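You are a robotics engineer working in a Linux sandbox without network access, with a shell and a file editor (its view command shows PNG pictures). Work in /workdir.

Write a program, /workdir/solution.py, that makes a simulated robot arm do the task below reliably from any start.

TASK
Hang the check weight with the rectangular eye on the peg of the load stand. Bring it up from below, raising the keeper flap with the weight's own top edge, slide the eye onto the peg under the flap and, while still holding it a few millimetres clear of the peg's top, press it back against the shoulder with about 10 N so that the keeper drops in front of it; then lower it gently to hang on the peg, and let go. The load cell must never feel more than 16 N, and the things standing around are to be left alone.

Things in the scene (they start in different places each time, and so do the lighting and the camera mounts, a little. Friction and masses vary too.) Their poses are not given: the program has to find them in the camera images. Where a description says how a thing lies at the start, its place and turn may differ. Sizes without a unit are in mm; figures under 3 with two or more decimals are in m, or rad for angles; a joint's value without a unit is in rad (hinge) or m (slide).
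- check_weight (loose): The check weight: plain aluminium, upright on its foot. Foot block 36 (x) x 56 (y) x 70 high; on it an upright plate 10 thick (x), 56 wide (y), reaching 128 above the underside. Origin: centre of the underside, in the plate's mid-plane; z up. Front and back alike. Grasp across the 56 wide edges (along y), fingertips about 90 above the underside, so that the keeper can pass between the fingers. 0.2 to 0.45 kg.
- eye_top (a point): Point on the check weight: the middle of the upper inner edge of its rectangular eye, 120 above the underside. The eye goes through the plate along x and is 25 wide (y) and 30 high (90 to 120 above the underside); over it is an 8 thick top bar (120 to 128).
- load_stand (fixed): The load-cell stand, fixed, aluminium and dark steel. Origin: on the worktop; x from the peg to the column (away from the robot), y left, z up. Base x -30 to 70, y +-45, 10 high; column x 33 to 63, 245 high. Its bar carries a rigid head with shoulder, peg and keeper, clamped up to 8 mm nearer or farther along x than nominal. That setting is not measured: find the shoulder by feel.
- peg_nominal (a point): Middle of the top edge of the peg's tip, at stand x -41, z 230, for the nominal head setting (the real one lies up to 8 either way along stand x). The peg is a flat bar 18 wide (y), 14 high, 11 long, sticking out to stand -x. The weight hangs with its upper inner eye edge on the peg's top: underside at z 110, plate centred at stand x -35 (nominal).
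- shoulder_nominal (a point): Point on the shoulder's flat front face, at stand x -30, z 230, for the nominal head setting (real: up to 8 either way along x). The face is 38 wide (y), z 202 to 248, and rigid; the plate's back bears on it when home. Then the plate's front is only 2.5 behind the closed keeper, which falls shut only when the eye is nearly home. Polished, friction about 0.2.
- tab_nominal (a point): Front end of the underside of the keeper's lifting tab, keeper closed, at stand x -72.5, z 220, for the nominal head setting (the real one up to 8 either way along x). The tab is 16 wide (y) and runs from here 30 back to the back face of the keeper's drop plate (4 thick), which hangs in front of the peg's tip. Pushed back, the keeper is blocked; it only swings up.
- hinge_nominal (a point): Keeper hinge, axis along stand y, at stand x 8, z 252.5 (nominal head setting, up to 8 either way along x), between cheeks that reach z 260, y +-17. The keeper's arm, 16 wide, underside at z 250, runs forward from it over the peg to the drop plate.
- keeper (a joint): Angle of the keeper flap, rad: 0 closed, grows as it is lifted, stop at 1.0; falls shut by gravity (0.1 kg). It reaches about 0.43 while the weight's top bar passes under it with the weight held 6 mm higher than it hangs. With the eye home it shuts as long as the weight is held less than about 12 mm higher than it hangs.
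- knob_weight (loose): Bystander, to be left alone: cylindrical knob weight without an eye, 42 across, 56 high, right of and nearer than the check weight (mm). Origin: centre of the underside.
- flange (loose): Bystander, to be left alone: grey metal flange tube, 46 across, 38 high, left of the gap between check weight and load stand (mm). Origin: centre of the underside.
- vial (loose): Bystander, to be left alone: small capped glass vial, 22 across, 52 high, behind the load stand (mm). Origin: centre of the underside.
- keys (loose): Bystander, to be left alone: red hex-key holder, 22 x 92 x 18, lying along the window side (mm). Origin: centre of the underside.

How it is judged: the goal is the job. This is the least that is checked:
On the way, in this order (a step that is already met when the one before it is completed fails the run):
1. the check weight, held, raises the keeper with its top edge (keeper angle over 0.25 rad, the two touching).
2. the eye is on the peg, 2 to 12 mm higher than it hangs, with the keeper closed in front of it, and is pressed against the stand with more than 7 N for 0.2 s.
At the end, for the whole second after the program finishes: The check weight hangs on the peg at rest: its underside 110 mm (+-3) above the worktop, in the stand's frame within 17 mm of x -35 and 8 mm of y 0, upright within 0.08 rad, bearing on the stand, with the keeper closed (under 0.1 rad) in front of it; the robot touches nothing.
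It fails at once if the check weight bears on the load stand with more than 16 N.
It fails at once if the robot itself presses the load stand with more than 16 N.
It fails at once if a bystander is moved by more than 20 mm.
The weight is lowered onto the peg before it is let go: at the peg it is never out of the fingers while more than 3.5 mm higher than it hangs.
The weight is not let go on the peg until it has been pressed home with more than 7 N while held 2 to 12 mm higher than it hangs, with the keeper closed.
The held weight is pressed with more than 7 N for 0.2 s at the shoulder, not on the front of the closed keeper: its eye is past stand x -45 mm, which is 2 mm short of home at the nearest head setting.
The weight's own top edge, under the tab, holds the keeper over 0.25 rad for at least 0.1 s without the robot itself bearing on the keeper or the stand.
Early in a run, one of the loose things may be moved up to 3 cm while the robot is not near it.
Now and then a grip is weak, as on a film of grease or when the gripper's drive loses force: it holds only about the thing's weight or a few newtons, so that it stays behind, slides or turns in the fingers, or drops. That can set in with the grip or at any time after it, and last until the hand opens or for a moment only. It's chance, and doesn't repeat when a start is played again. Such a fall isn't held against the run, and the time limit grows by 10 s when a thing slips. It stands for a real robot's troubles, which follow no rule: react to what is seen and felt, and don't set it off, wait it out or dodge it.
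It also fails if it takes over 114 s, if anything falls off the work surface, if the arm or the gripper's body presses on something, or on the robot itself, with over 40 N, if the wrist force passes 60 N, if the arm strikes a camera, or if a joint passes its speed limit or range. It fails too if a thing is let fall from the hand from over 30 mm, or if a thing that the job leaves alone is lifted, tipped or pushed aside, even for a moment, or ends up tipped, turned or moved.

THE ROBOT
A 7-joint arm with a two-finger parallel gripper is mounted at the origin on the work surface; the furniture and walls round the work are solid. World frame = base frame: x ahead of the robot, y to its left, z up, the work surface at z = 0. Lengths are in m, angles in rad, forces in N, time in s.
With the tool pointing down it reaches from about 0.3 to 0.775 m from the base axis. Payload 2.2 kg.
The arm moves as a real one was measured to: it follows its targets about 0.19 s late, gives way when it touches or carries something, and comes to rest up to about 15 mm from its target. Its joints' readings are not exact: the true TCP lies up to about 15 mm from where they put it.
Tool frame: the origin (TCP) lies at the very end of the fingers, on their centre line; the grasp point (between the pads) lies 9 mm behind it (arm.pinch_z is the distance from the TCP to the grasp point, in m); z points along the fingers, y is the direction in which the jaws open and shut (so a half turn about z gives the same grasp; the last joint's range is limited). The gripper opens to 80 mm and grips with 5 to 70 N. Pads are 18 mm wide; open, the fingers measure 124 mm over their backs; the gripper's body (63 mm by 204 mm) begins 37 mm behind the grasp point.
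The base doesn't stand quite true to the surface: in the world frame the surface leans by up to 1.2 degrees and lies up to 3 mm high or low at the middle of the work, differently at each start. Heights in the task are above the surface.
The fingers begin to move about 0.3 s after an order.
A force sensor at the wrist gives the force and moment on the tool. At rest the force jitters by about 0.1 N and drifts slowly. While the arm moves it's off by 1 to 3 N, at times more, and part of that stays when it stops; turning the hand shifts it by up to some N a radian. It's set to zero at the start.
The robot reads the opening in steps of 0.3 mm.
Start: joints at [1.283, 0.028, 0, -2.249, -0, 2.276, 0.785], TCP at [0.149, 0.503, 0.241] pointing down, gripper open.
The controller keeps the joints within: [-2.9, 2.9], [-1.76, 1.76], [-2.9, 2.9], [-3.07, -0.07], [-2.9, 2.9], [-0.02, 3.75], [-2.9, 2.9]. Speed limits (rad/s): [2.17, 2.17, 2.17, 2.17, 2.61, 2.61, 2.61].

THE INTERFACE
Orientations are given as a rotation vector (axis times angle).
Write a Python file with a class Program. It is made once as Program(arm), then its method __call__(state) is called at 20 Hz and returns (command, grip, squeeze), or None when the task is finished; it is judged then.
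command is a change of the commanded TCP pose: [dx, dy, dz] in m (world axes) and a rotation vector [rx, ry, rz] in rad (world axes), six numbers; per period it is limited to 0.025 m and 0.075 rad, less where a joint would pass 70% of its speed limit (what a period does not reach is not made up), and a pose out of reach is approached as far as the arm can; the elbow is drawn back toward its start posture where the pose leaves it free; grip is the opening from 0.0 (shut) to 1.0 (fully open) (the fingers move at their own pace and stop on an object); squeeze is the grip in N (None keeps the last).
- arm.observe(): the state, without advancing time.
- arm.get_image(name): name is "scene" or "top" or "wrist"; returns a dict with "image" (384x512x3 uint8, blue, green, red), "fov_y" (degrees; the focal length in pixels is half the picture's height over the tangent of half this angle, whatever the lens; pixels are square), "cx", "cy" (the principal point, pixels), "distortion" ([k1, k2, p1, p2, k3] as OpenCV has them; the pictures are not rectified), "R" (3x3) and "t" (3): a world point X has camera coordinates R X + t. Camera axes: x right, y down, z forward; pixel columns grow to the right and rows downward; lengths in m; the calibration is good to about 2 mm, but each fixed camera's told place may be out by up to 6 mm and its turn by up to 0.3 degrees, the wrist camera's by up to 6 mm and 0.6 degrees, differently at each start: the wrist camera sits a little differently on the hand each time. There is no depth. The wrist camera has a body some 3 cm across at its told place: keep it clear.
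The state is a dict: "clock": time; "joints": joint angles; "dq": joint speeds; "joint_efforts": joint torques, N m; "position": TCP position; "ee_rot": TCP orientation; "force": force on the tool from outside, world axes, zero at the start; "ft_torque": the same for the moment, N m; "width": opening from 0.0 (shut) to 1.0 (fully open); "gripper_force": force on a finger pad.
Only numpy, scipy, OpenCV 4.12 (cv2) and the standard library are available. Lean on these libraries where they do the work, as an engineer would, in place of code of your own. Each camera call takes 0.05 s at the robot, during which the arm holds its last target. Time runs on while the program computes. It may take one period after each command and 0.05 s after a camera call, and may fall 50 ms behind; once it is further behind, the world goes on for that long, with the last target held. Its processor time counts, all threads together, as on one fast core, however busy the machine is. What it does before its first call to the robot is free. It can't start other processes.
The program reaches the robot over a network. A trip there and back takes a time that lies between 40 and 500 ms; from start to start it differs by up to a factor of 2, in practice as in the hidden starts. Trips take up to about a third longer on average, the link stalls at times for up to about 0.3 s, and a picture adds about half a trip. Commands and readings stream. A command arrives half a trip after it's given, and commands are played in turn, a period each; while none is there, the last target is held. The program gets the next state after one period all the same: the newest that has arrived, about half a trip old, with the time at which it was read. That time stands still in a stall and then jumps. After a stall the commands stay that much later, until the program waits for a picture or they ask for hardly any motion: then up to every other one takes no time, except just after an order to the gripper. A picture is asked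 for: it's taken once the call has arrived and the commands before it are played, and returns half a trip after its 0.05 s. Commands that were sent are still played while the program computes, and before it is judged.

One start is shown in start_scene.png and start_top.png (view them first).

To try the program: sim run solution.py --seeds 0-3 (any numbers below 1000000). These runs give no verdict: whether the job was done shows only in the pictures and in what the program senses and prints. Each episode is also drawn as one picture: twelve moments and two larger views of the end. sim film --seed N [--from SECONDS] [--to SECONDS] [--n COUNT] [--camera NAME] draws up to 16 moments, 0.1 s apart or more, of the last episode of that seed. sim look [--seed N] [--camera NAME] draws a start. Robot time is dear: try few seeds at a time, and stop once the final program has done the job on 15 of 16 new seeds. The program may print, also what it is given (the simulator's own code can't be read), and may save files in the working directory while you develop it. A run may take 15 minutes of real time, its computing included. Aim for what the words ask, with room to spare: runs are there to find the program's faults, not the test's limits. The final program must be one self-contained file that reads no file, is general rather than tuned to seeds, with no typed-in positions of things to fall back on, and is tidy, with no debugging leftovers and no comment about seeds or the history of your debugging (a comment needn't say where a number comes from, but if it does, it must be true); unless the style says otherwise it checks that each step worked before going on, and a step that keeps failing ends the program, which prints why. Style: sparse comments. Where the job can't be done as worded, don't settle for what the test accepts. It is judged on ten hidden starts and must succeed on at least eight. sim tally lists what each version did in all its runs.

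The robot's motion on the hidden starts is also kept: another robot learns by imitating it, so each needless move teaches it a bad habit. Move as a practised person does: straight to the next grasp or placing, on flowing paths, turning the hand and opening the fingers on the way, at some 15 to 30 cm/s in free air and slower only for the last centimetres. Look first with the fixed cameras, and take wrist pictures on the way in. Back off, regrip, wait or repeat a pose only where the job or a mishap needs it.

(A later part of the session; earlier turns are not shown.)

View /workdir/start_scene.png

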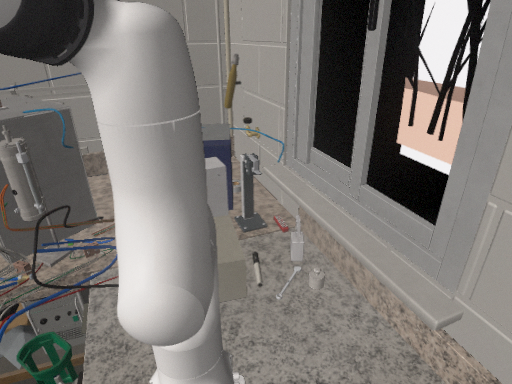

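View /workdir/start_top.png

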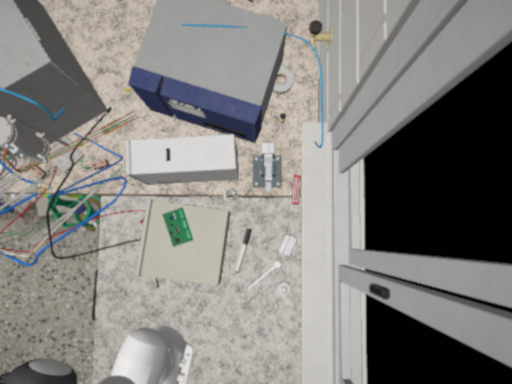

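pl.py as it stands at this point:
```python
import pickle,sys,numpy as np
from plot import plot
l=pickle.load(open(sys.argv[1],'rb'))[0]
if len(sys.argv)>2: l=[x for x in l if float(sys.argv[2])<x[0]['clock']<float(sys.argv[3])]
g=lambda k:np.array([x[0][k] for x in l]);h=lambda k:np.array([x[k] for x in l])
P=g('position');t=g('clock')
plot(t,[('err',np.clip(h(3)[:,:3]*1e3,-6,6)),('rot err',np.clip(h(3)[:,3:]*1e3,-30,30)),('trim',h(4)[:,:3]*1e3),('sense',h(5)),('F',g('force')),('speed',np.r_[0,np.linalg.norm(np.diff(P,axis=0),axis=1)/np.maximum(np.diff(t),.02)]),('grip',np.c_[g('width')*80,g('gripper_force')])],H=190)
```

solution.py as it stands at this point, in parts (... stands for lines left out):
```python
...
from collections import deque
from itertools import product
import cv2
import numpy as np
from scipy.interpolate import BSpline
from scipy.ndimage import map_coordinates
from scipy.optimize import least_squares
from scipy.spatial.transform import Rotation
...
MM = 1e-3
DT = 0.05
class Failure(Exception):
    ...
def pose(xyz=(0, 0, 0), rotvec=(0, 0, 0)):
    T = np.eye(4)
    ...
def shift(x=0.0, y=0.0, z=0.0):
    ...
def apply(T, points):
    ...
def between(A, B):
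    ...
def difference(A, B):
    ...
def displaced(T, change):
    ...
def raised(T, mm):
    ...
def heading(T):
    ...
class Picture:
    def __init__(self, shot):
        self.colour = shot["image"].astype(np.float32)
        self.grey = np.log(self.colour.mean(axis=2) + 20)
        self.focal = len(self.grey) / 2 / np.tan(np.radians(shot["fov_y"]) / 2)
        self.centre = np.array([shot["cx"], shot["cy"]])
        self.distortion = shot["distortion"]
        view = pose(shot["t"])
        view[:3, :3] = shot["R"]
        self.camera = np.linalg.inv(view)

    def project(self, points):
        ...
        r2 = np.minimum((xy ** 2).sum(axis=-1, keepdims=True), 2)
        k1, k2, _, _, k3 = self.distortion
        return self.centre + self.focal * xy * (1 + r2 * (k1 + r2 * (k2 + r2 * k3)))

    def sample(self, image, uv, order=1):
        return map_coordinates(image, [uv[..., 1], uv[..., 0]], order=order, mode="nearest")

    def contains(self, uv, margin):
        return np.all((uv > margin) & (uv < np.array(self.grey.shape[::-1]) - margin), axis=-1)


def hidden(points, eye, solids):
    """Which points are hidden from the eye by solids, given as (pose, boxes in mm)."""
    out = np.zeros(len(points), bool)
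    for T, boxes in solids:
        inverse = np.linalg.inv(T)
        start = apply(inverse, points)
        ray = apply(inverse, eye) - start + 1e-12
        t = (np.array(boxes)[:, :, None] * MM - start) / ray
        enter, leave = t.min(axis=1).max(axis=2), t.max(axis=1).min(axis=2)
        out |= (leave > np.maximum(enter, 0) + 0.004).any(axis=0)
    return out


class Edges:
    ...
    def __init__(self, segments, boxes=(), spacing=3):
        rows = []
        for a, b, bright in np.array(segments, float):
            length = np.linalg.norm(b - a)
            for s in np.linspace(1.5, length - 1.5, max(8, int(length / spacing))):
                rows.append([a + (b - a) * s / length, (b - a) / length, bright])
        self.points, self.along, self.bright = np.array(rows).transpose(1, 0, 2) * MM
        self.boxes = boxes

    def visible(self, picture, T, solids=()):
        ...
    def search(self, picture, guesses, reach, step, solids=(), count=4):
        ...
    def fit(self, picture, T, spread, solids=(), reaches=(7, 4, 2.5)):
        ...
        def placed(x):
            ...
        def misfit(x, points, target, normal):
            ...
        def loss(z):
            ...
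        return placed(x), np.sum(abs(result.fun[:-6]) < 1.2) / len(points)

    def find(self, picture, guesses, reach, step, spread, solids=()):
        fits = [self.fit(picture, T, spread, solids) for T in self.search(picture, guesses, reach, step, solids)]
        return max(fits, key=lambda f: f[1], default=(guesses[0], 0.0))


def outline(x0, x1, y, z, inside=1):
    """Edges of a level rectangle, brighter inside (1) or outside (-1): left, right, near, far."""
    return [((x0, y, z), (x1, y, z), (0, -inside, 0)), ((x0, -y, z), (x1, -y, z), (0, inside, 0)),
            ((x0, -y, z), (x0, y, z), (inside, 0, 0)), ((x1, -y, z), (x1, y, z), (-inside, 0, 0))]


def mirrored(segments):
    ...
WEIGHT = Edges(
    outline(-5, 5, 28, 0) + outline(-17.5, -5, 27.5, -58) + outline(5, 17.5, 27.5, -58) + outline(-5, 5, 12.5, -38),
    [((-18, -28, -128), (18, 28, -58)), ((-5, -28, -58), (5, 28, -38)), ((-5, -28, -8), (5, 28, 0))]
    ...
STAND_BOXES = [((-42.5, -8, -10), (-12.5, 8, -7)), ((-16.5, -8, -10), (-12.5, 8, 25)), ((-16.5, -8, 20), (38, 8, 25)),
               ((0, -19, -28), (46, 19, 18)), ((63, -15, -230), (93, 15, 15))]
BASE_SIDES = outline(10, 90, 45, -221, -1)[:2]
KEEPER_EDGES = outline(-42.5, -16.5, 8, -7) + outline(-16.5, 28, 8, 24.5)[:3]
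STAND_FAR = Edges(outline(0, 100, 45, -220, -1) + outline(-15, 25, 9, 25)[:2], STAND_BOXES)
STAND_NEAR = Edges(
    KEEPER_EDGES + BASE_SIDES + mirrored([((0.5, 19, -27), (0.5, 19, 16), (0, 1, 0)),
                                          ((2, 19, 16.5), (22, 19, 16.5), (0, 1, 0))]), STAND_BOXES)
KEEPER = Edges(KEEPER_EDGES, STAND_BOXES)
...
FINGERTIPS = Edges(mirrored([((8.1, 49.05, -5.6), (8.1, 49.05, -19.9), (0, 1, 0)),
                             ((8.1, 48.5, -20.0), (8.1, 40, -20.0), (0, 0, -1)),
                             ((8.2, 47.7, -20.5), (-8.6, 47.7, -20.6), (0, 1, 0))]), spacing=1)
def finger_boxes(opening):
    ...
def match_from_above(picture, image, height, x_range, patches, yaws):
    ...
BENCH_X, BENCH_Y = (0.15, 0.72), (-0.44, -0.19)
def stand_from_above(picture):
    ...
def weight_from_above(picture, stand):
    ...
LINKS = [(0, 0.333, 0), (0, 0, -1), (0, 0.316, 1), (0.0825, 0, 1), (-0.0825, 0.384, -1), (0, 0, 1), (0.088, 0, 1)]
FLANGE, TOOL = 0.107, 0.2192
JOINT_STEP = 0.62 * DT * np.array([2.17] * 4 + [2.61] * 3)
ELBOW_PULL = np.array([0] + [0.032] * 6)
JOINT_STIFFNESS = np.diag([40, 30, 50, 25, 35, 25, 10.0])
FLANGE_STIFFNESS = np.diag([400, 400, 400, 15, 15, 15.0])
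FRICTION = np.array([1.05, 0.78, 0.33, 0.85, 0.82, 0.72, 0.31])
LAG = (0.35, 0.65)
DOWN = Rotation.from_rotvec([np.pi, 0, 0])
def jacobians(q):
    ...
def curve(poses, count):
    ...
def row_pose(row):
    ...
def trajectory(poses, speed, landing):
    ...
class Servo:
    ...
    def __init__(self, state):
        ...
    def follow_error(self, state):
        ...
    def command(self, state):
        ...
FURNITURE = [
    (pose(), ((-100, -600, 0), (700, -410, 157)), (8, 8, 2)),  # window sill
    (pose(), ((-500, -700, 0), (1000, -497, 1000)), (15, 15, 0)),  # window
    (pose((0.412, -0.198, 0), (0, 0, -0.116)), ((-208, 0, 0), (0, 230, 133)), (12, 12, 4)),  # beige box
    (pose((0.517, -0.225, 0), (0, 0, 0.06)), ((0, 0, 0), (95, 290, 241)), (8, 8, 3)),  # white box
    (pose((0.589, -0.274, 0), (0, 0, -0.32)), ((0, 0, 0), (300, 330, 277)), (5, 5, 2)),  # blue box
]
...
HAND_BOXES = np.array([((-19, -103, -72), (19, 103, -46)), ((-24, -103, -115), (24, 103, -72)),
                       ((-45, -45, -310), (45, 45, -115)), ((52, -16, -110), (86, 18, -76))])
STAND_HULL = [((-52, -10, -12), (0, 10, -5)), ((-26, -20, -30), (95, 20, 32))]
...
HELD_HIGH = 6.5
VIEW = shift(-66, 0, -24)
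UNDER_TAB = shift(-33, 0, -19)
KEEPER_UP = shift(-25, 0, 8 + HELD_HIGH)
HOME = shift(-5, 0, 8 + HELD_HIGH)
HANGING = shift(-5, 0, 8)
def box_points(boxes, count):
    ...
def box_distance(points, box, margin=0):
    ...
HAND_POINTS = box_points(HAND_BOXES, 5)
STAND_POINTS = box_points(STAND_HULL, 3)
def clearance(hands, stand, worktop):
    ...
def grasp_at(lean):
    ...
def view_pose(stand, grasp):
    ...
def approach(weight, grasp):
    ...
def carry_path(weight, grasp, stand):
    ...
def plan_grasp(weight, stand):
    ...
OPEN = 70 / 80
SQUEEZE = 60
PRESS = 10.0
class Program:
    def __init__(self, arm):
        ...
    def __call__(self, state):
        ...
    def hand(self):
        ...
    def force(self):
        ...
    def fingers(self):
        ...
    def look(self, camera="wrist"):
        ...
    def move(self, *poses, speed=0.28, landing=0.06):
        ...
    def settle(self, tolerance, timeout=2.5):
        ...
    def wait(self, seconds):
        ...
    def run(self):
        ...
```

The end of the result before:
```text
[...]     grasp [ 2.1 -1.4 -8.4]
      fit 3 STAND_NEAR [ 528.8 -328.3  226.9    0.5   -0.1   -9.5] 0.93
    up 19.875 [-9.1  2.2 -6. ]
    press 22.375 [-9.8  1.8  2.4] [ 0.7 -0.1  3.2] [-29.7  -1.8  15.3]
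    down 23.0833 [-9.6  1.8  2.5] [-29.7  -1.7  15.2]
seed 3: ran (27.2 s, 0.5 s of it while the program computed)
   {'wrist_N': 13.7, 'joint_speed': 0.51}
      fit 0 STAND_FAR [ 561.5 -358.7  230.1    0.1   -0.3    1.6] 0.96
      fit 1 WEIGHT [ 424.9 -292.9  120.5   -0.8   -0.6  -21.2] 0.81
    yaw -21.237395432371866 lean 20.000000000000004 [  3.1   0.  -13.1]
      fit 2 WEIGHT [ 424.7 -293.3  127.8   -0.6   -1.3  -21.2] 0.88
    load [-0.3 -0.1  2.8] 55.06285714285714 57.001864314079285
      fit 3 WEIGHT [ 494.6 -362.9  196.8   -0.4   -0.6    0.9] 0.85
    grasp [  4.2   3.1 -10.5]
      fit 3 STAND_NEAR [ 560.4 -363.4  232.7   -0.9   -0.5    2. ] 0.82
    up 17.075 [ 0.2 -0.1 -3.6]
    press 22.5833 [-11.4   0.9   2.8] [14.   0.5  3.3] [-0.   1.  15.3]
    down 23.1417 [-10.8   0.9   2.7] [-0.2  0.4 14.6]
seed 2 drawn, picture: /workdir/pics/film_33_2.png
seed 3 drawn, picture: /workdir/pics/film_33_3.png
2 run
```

```bash
cd /workdir; cat > show.py <<'E'
from solution import *
import solution,pickle,sys
ims=[]
for a in sys.argv[1:]:
    s,ks=a.split(':');l,P,F,_=pickle.load(open(f'd/run{s}.pkl','rb'))
    for k in map(int,ks.split(',')):
        k%=len(P);p=Picture(P[k][1]);im=cv2.resize(P[k][1]['image'],None,fx=1.4,fy=1.4,interpolation=cv2.INTER_CUBIC)
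        for i,n,c,g,r,st,sp,so,T,q in F:
            if i==k:
                p.camera=c
                for u in getattr(solution,n).visible(p,T,so)[1]: cv2.circle(im,((u+.5)*1.4).astype(int),1,(0,0,255),-1)
        cv2.putText(im,f'{s}:{k}',(5,20),0,.7,(0,255,255),2);ims.append(im)
while len(ims)%3: ims.append(im*0)
cv2.imwrite('v2.png',np.vstack([np.hstack(ims[i:i+3]) for i in range(0,len(ims),3)]))
E
python3 show.py 2:1,2,3,4,5,7 3:1,2,3,4,5,7; python3 pl.py d/run3.pkl 5 30
```

View /workdir/v2.png

View /workdir/v.png

View /workdir/pics/film_33_3.png

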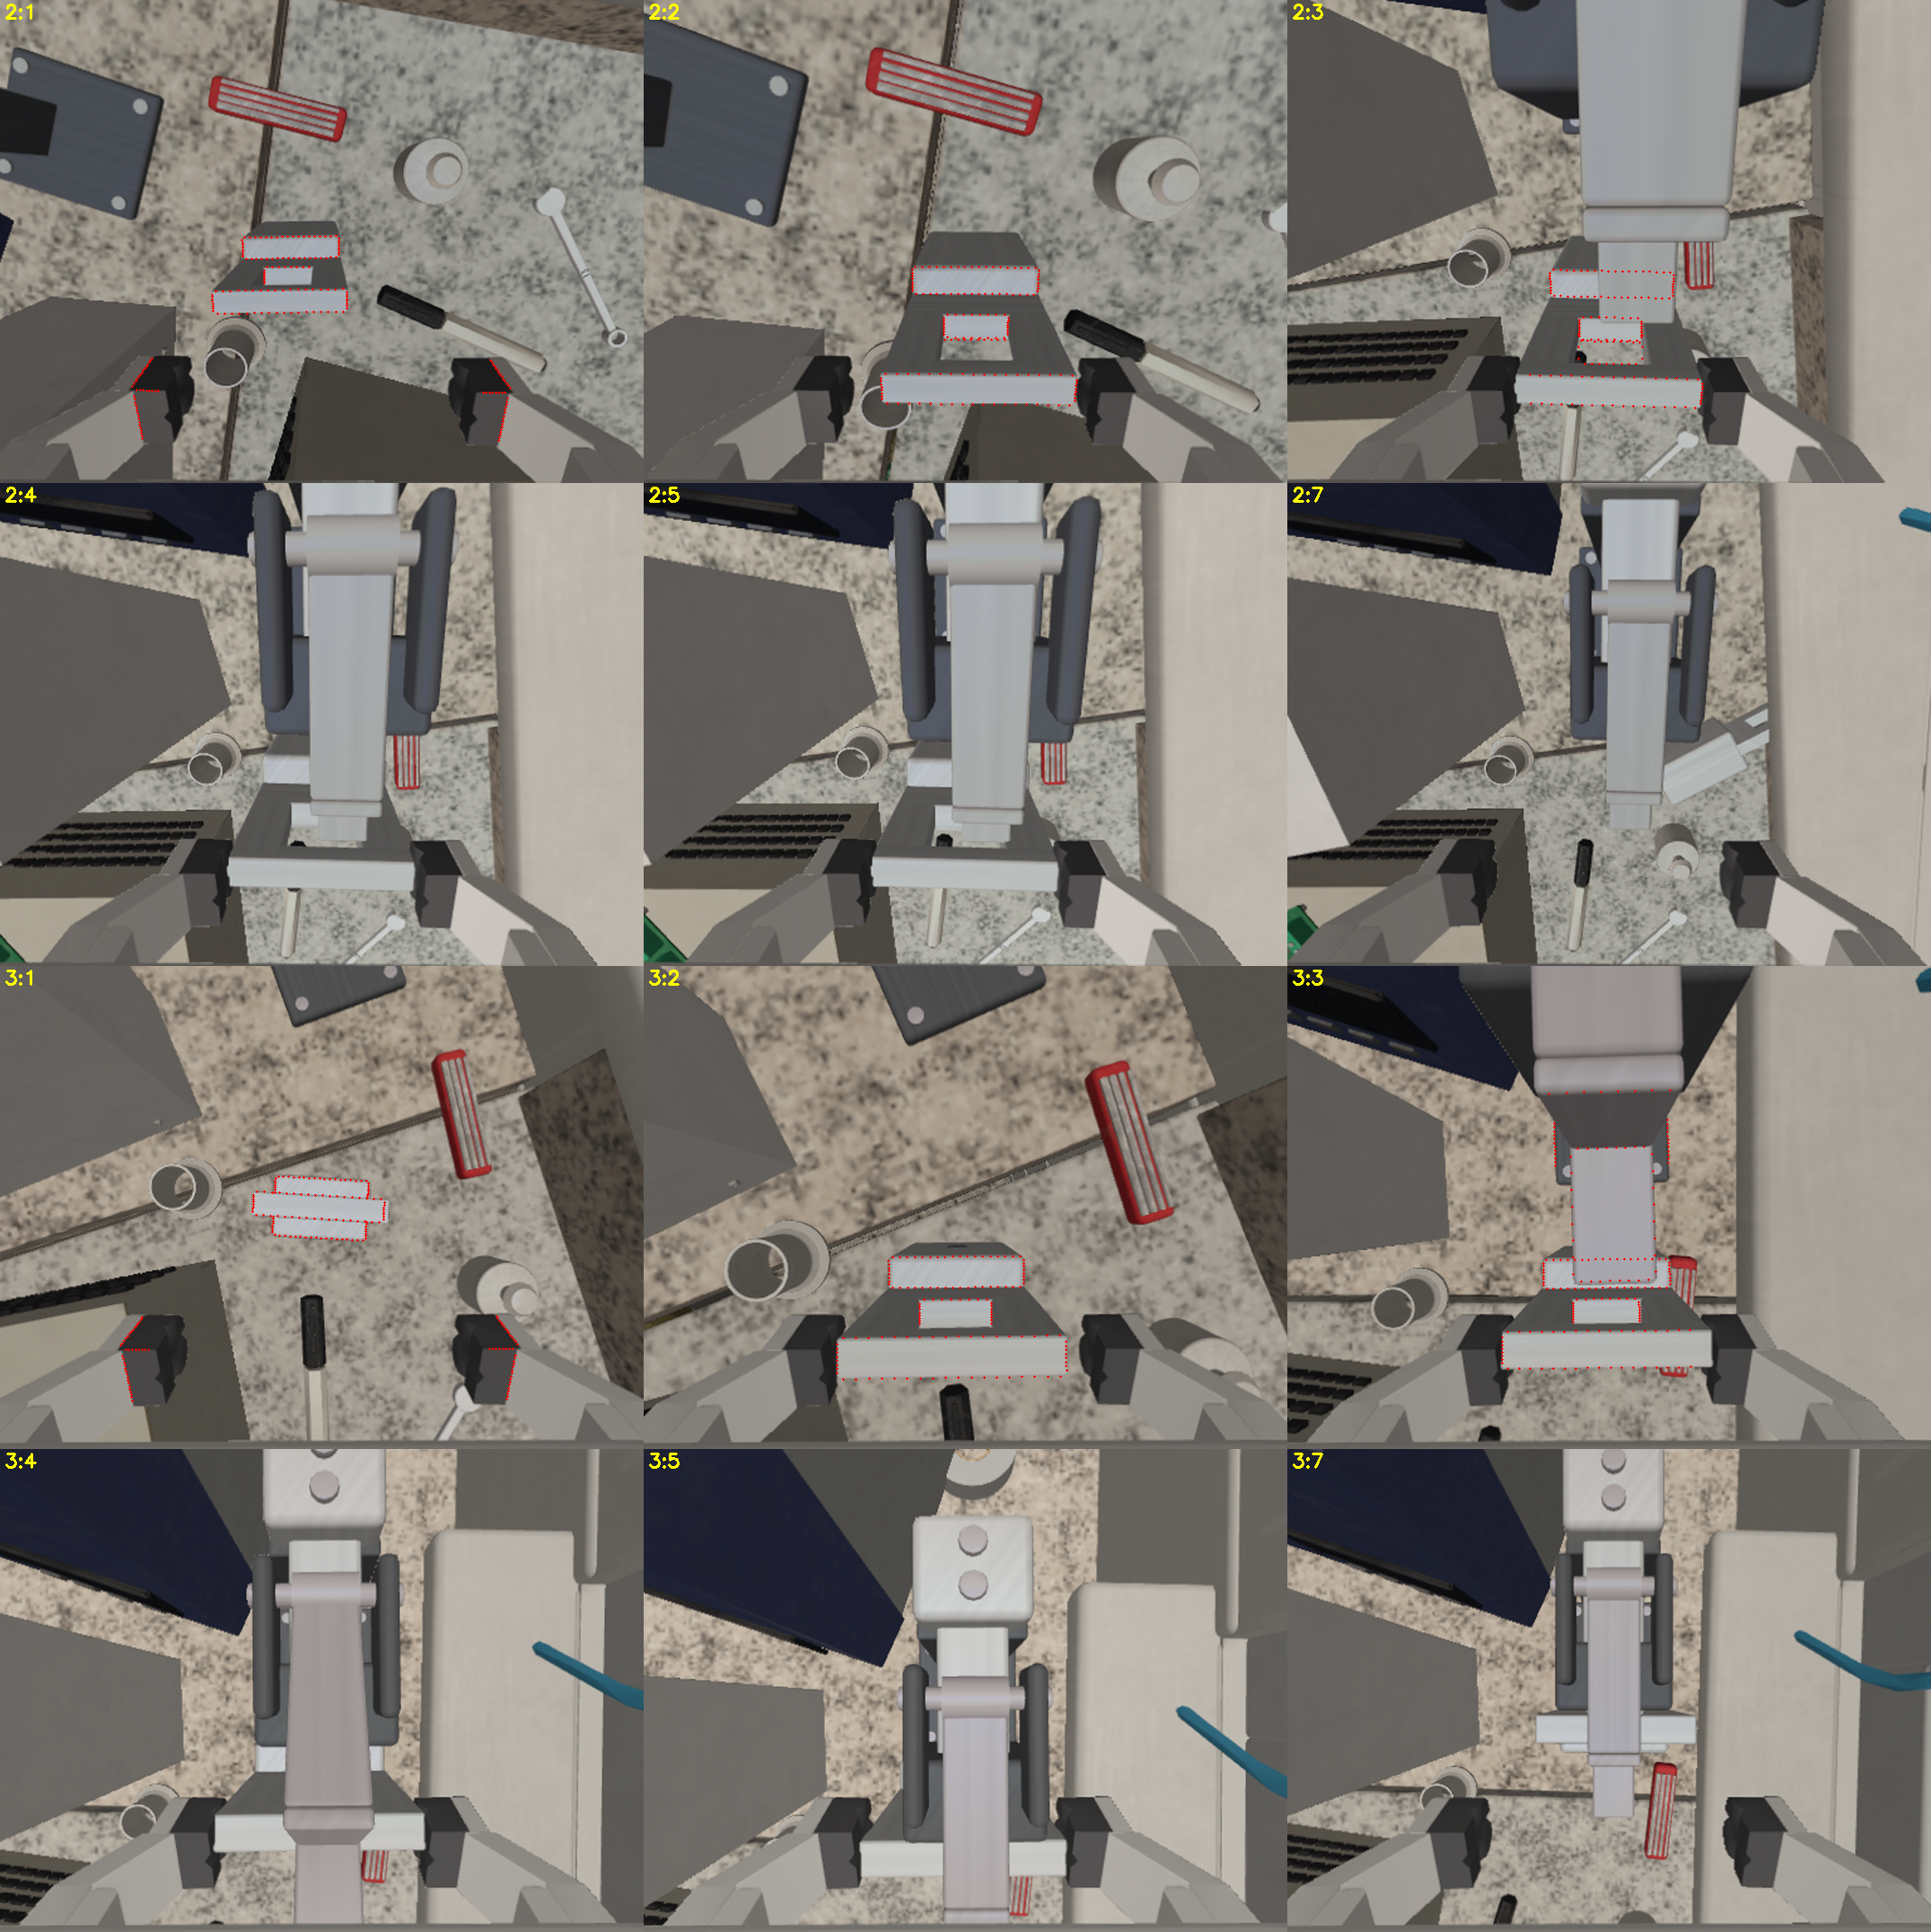

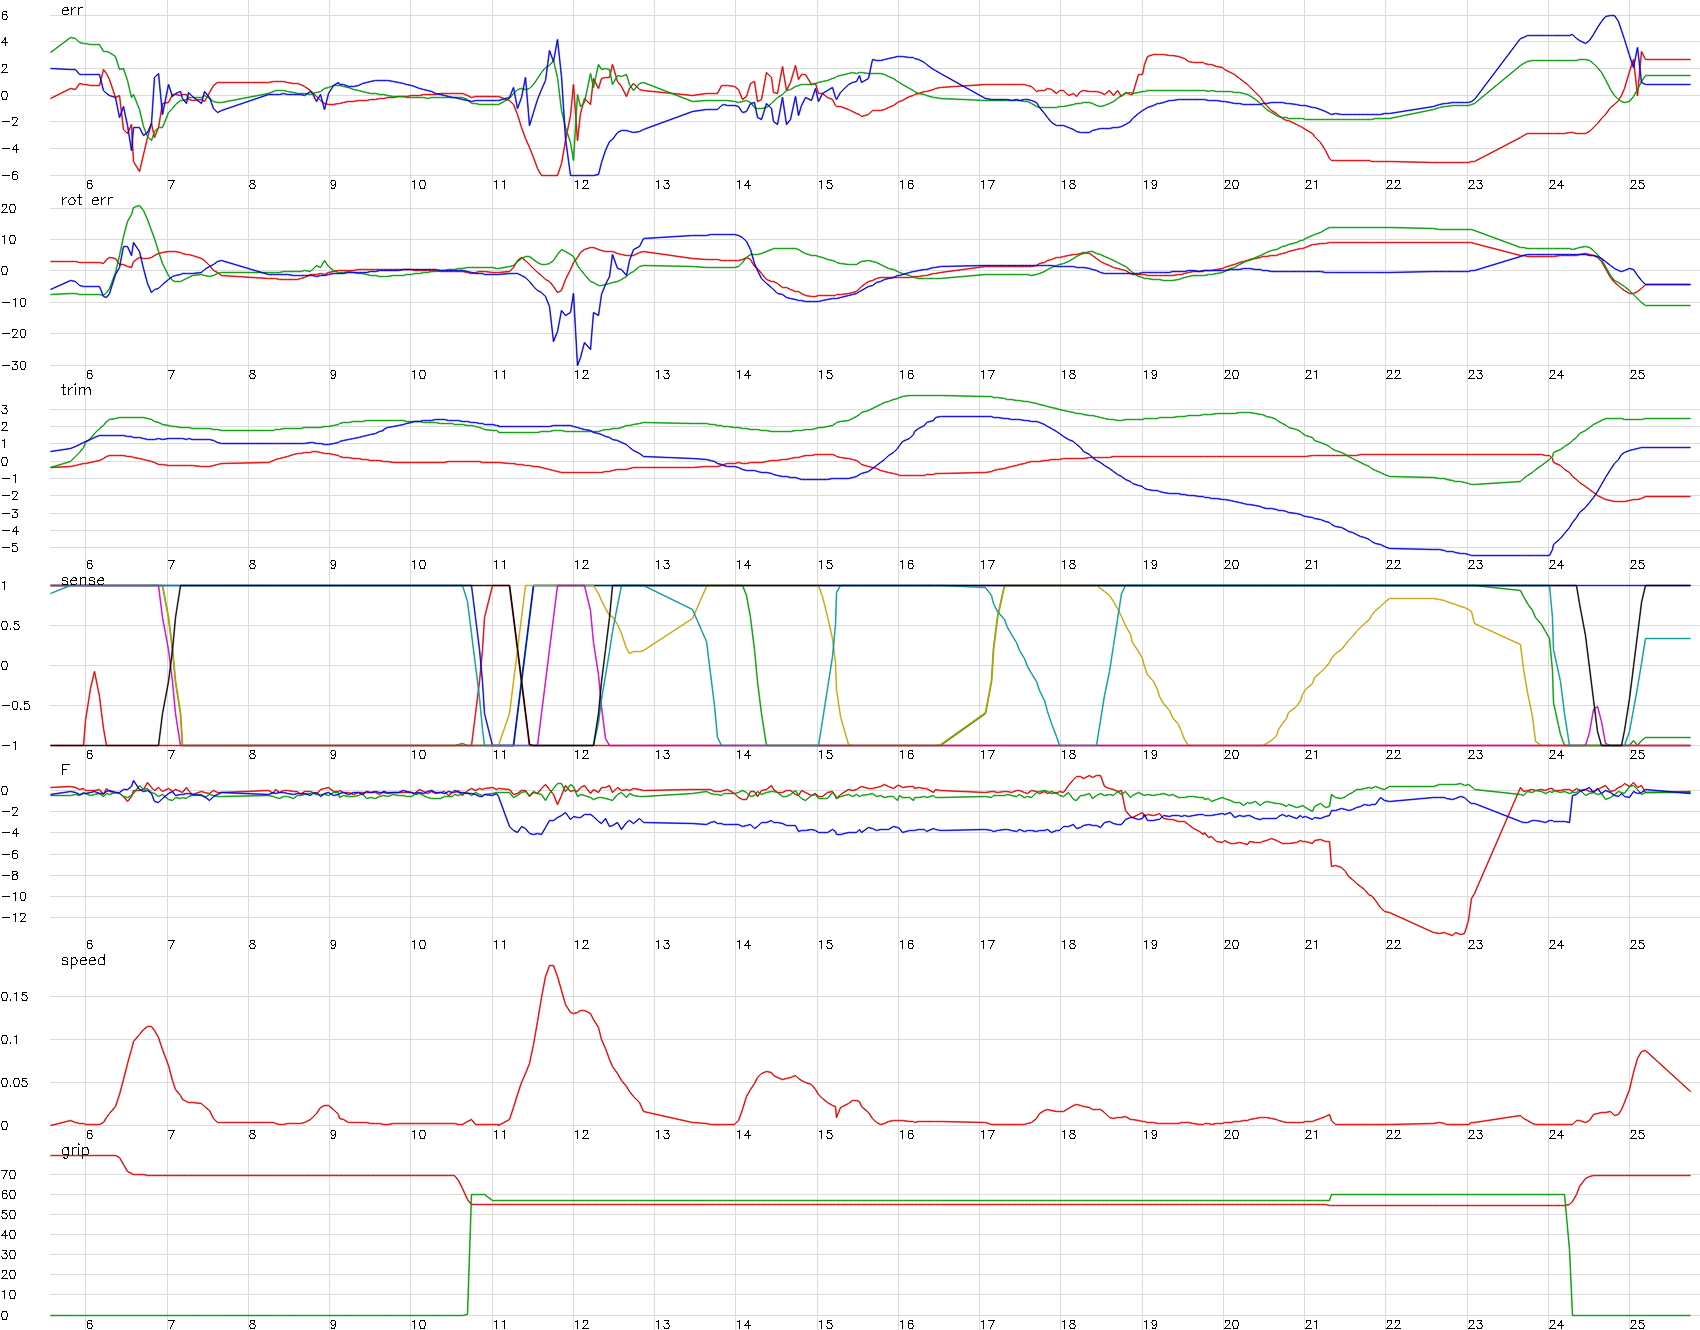

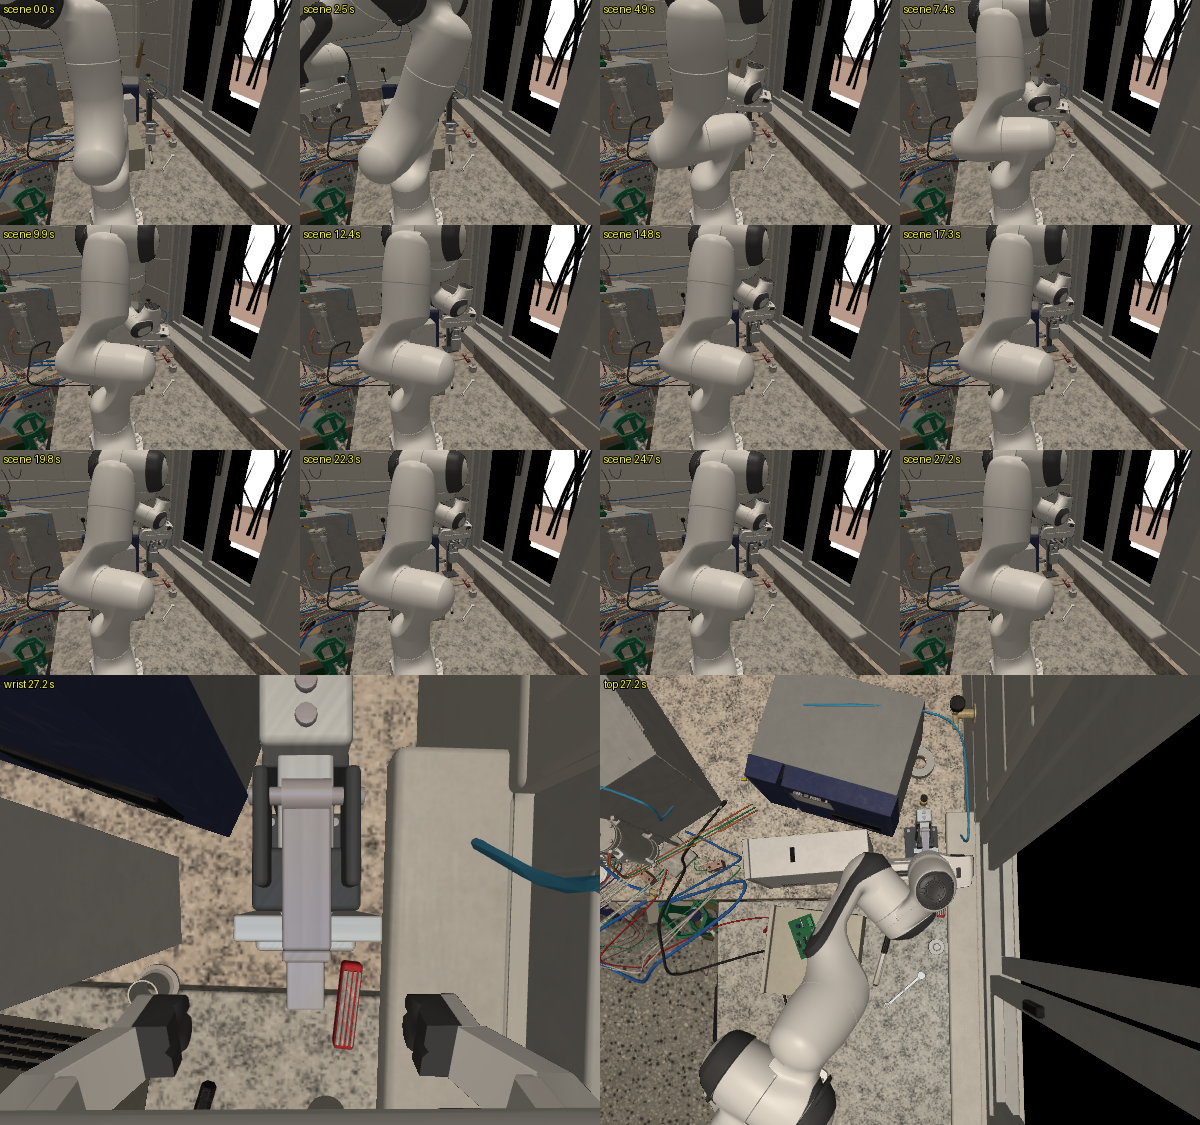

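```bash
cd /workdir; python3 - <<'E'
s=open('parts/b_vis.py').read()
s=s.replace('''        t = (np.array(boxes)[:, :, None] * MM - start) / ray
''','''        cores = np.sort(boxes, axis=1) + [[0.8], [-0.8]]
        t = (cores[:, :, None] * MM - start) / ray
''').replace("np.maximum(enter, 0) + 0.004","np.maximum(enter, 0)")
a=s.index("    def fit(");b=s.index("def outline")
s=s[:a]+'''    def fit(self, picture, T, spread, solids=()):
        """Pull the model onto nearby image edges. Returns its pose and the counts of agreeing and visible points.

        spread is how far the pose is expected to be off along (mm) and about (degrees) its own axes.
        """
        scale = np.r_[np.array(spread[:3]) * MM, np.radians(spread[3:])]
        x = np.zeros(6)

        def placed(x):
            return T @ pose(*(x * scale).reshape(2, 3))

        def misfit(x, points, target, normal, width):
            gap = ((picture.project(apply(placed(x), points)) - target) * normal).sum(axis=1)
            return np.r_[np.sign(gap) * width * np.sqrt(np.log1p((gap / width) ** 2)), 0.6 * x]

        for reach, width in ((7, 5), (5, 2), (2.5, 0.7)):
            points, uv, normal = self.visible(picture, placed(x), solids)
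            target, seen = picture.nearest_edges(uv, normal, reach)
            if seen.sum() < 20:
                return T, 0, 1
            result = least_squares(misfit, x, args=(points[seen], target[seen], normal[seen], width), max_nfev=5)
            x = result.x
        return placed(x), np.sum(abs(result.fun[:-6]) < 0.8), len(points)

    def find(self, picture, guesses, reach, step, spread, solids=()):
        """The best pose within reach (mm) of the guesses, and the share of its points that lie on edges."""
        fits = [self.fit(picture, T, spread, solids) for T in self.search(picture, guesses, reach, step, solids)]
        T, agreeing, visible = max(fits, key=lambda f: f[1] - 0.5 * f[2], default=(guesses[0], 0, 1))
        return T, agreeing / visible


'''+s[b:]
s=s.replace('''    def contains(self''','''    def nearest_edges(self, uv, normal, reach):
        """Where the picture brightens most along each normal, and whether it clearly does."""
        offsets = np.arange(-reach - 0.5, reach + 0.6, 0.5)
        profile = self.sample(self.smooth, uv[:, None] + offsets[:, None] * normal[:, None])
        slope = (profile[:, 2:] - profile[:, :-2]) / profile.mean(axis=1, keepdims=True)
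        offsets = offsets[1:-1]
        peak = offsets[(slope * (1 - 0.4 * (offsets / reach) ** 2)).argmax(axis=1)]
        slope = slope * (abs(offsets - peak[:, None]) < 1.6)
        mass = np.maximum(slope - 0.5 * slope.max(axis=1, keepdims=True), 1e-9)
        return uv + normal * (mass @ offsets / mass.sum(axis=1))[:, None], slope.max(axis=1) > 0.025

    def contains(self''').replace('''        self.focal =''','''        self.smooth = cv2.GaussianBlur(np.exp(self.grey), (0, 0), 0.7)
        self.focal =''')
open('parts/b_vis.py','w').write(s)
E
cat parts/{a_geom,b_vis,c_arm,d_plan,e_task}.py > solution.py
cat > cal.py <<'E'
import solution,pickle,sys,collections
src=open('solution.py').read().replace("self.boxes = boxes","self.boxes = boxes; self.segs=np.array(segments,float)");exec(src)
np.set_printoptions(precision=2,suppress=True,linewidth=150)
def sh(T): D=difference(T,np.eye(4));return np.r_[D[:3]*1e3,np.degrees(D[3:])]
R=collections.defaultdict(list)
for s in sys.argv[2:]:
    l,P,F,_=pickle.load(open(f'd/run{s}.pkl','rb'))
    for i,n,c,g,r,st,sp,so,T,q in F:
        if n not in sys.argv[1].split(','): continue
        p=Picture(P[i][1]);H=pose(P[i][2]['position'],P[i][2]['ee_rot']);m=between(H,p.camera)[:3,3]*1e3;p.camera=c;M=globals()[n];T,q=M.find(p,g,r,st,sp,so);print(s,i,n,sh(T),round(q,2),m)
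        pts,uv,nr=M.visible(p,T,so);tg,seen=p.nearest_edges(uv,nr,5);d=((tg-uv)*nr).sum(1)*apply(between(c,T),pts)[:,2]/p.focal*1e3
        for k,(a,b,_) in enumerate(M.segs):
            on=(abs(np.linalg.norm(pts*1e3-a,axis=1)+np.linalg.norm(pts*1e3-b,axis=1)-np.linalg.norm(a-b))<1e-6)&seen
            R[n,k].append(np.median(d[on]) if on.sum()>2 else np.nan)
for (n,k),v in R.items(): print(n,globals()[n].segs[k].ravel().tolist(),np.array(v))
E
python3 cal.py WEIGHT,STAND_NEAR 2 3; python3 -c "
import pickle,cv2,numpy as np
P=pickle.load(open('d/run3.pkl','rb'))[1];Q=pickle.load(open('d/run2.pkl','rb'))[1]
cv2.imwrite('v.png',np.hstack([cv2.resize(p[1]['image'][:,165:365],None,fx=3,fy=3,interpolation=cv2.INTER_CUBIC) for p in (P[4],P[5],Q[4])]))"
```

View /workdir/v.png

```text
2 1 WEIGHT [ 437.2  -292.83  131.27   -0.55   -0.8   -79.18] 0.96 [ 67.14   3.49 -91.06]
2 2 WEIGHT [ 436.75 -292.94  133.22   -0.4    -0.92  -79.3 ] 0.98 [ 68.21   1.25 -92.82]
2 3 WEIGHT [ 469.59 -317.68  207.26   -0.82   -0.33  -10.04] 0.73 [ 68.68   2.32 -92.54]
2 3 STAND_NEAR [ 544.92 -336.16  237.3    -0.71    0.16   -8.95] 0.71 [ 68.68   2.32 -92.54]
3 1 WEIGHT [ 424.43 -293.54  121.59   -0.17   -0.72  -21.26] 0.73 [ 69.69  -1.14 -93.61]
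3 2 WEIGHT [ 424.74 -293.36  127.79   -0.54   -1.36  -21.19] 0.88 [ 68.91   1.43 -93.13]
3 3 WEIGHT [ 494.48 -362.86  196.54   -0.44   -0.68    0.99] 0.78 [ 68.76   2.31 -93.28]
3 3 STAND_NEAR [ 560.46 -363.29  233.01   -0.96   -0.74    2.22] 0.61 [ 68.76   2.31 -93.28]
WEIGHT [-5.0, 28.0, 0.0, 5.0, 28.0, 0.0, 0.0, -1.0, 0.0] [-0.06 -0.09   nan -0.59 -0.05 -0.  ]
WEIGHT [-5.0, -28.0, 0.0, 5.0, -28.0, 0.0, 0.0, 1.0, 0.0] [-0.13 -0.1  -0.01 -0.97 -0.05   nan]
WEIGHT [-5.0, -28.0, 0.0, -5.0, 28.0, 0.0, 1.0, 0.0, 0.0] [0.17 0.25 0.09 0.56 0.45 0.12]
WEIGHT [5.0, -28.0, 0.0, 5.0, 28.0, 0.0, -1.0, 0.0, 0.0] [0.19 0.07 0.05 0.6  0.11 0.06]
WEIGHT [-17.5, 27.5, -58.0, -5.0, 27.5, -58.0, 0.0, -1.0, 0.0] [ nan  nan  nan 0.13  nan  nan]
WEIGHT [-17.5, -27.5, -58.0, -5.0, -27.5, -58.0, 0.0, 1.0, 0.0] [nan nan nan -0. nan nan]
WEIGHT [-17.5, -27.5, -58.0, -17.5, 27.5, -58.0, 1.0, 0.0, 0.0] [ nan 0.47 0.62 0.56  nan  nan]
WEIGHT [-5.0, -27.5, -58.0, -5.0, 27.5, -58.0, -1.0, 0.0, 0.0] [nan nan nan nan nan nan]
WEIGHT [5.0, 27.5, -58.0, 17.5, 27.5, -58.0, 0.0, -1.0, 0.0] [ 0.53  0.1  -0.13  0.04  0.33 -0.05]
WEIGHT [5.0, -27.5, -58.0, 17.5, -27.5, -58.0, 0.0, 1.0, 0.0] [ 0.06  0.49 -0.13  0.09  0.51  0.02]
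WEIGHT [5.0, -27.5, -58.0, 5.0, 27.5, -58.0, 1.0, 0.0, 0.0] [-0.07 -0.13 -0.71   nan -0.1  -0.05]
WEIGHT [17.5, -27.5, -58.0, 17.5, 27.5, -58.0, -1.0, 0.0, 0.0] [-0.1  -0.2  -0.03  0.08 -0.18 -0.46]
WEIGHT [-5.0, 12.5, -38.0, 5.0, 12.5, -38.0, 0.0, -1.0, 0.0] [-0.18 -0.05 -0.24   nan -0.15 -0.18]
WEIGHT [-5.0, -12.5, -38.0, 5.0, -12.5, -38.0, 0.0, 1.0, 0.0] [ 0.15 -0.14 -0.14   nan -0.19 -0.62]
WEIGHT [-5.0, -12.5, -38.0, -5.0, 12.5, -38.0, 1.0, 0.0, 0.0] [ 0.33 -0.45 -0.12 -0.05  0.08  0.73]
WEIGHT [5.0, -12.5, -38.0, 5.0, 12.5, -38.0, -1.0, 0.0, 0.0] [0.21 0.2  2.15  nan 0.23 0.19]
STAND_NEAR [-42.5, 8.0, -7.0, -16.5, 8.0, -7.0, 0.0, -1.0, 0.0] [0.03 0.42]
STAND_NEAR [-42.5, -8.0, -7.0, -16.5, -8.0, -7.0, 0.0, 1.0, 0.0] [0.4  0.44]
STAND_NEAR [-42.5, -8.0, -7.0, -42.5, 8.0, -7.0, 1.0, 0.0, 0.0] [-0.19 -1.22]
STAND_NEAR [-16.5, -8.0, -7.0, -16.5, 8.0, -7.0, -1.0, 0.0, 0.0] [ nan 0.06]
STAND_NEAR [-16.5, 8.0, 24.5, 28.0, 8.0, 24.5, 0.0, -1.0, 0.0] [ 0.04 -0.03]
STAND_NEAR [-16.5, -8.0, 24.5, 28.0, -8.0, 24.5, 0.0, 1.0, 0.0] [ 0.28 -0.06]
STAND_NEAR [-16.5, -8.0, 24.5, -16.5, 8.0, 24.5, 1.0, 0.0, 0.0] [-0. -0.]
STAND_NEAR [10.0, 45.0, -221.0, 90.0, 45.0, -221.0, 0.0, 1.0, 0.0] [  nan -0.02]
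STAND_NEAR [10.0, -45.0, -221.0, 90.0, -45.0, -221.0, 0.0, -1.0, 0.0] [ nan 0.01]
STAND_NEAR [0.5, 19.0, -27.0, 0.5, 19.0, 16.0, 0.0, 1.0, 0.0] [-0.06 -0.63]
STAND_NEAR [2.0, 19.0, 16.5, 22.0, 19.0, 16.5, 0.0, 1.0, 0.0] [nan nan]
STAND_NEAR [0.5, -19.0, -27.0, 0.5, -19.0, 16.0, 0.0, -1.0, 0.0] [ 0.02 -0.32]
STAND_NEAR [2.0, -19.0, 16.5, 22.0, -19.0, 16.5, 0.0, -1.0, 0.0] [nan nan]
```

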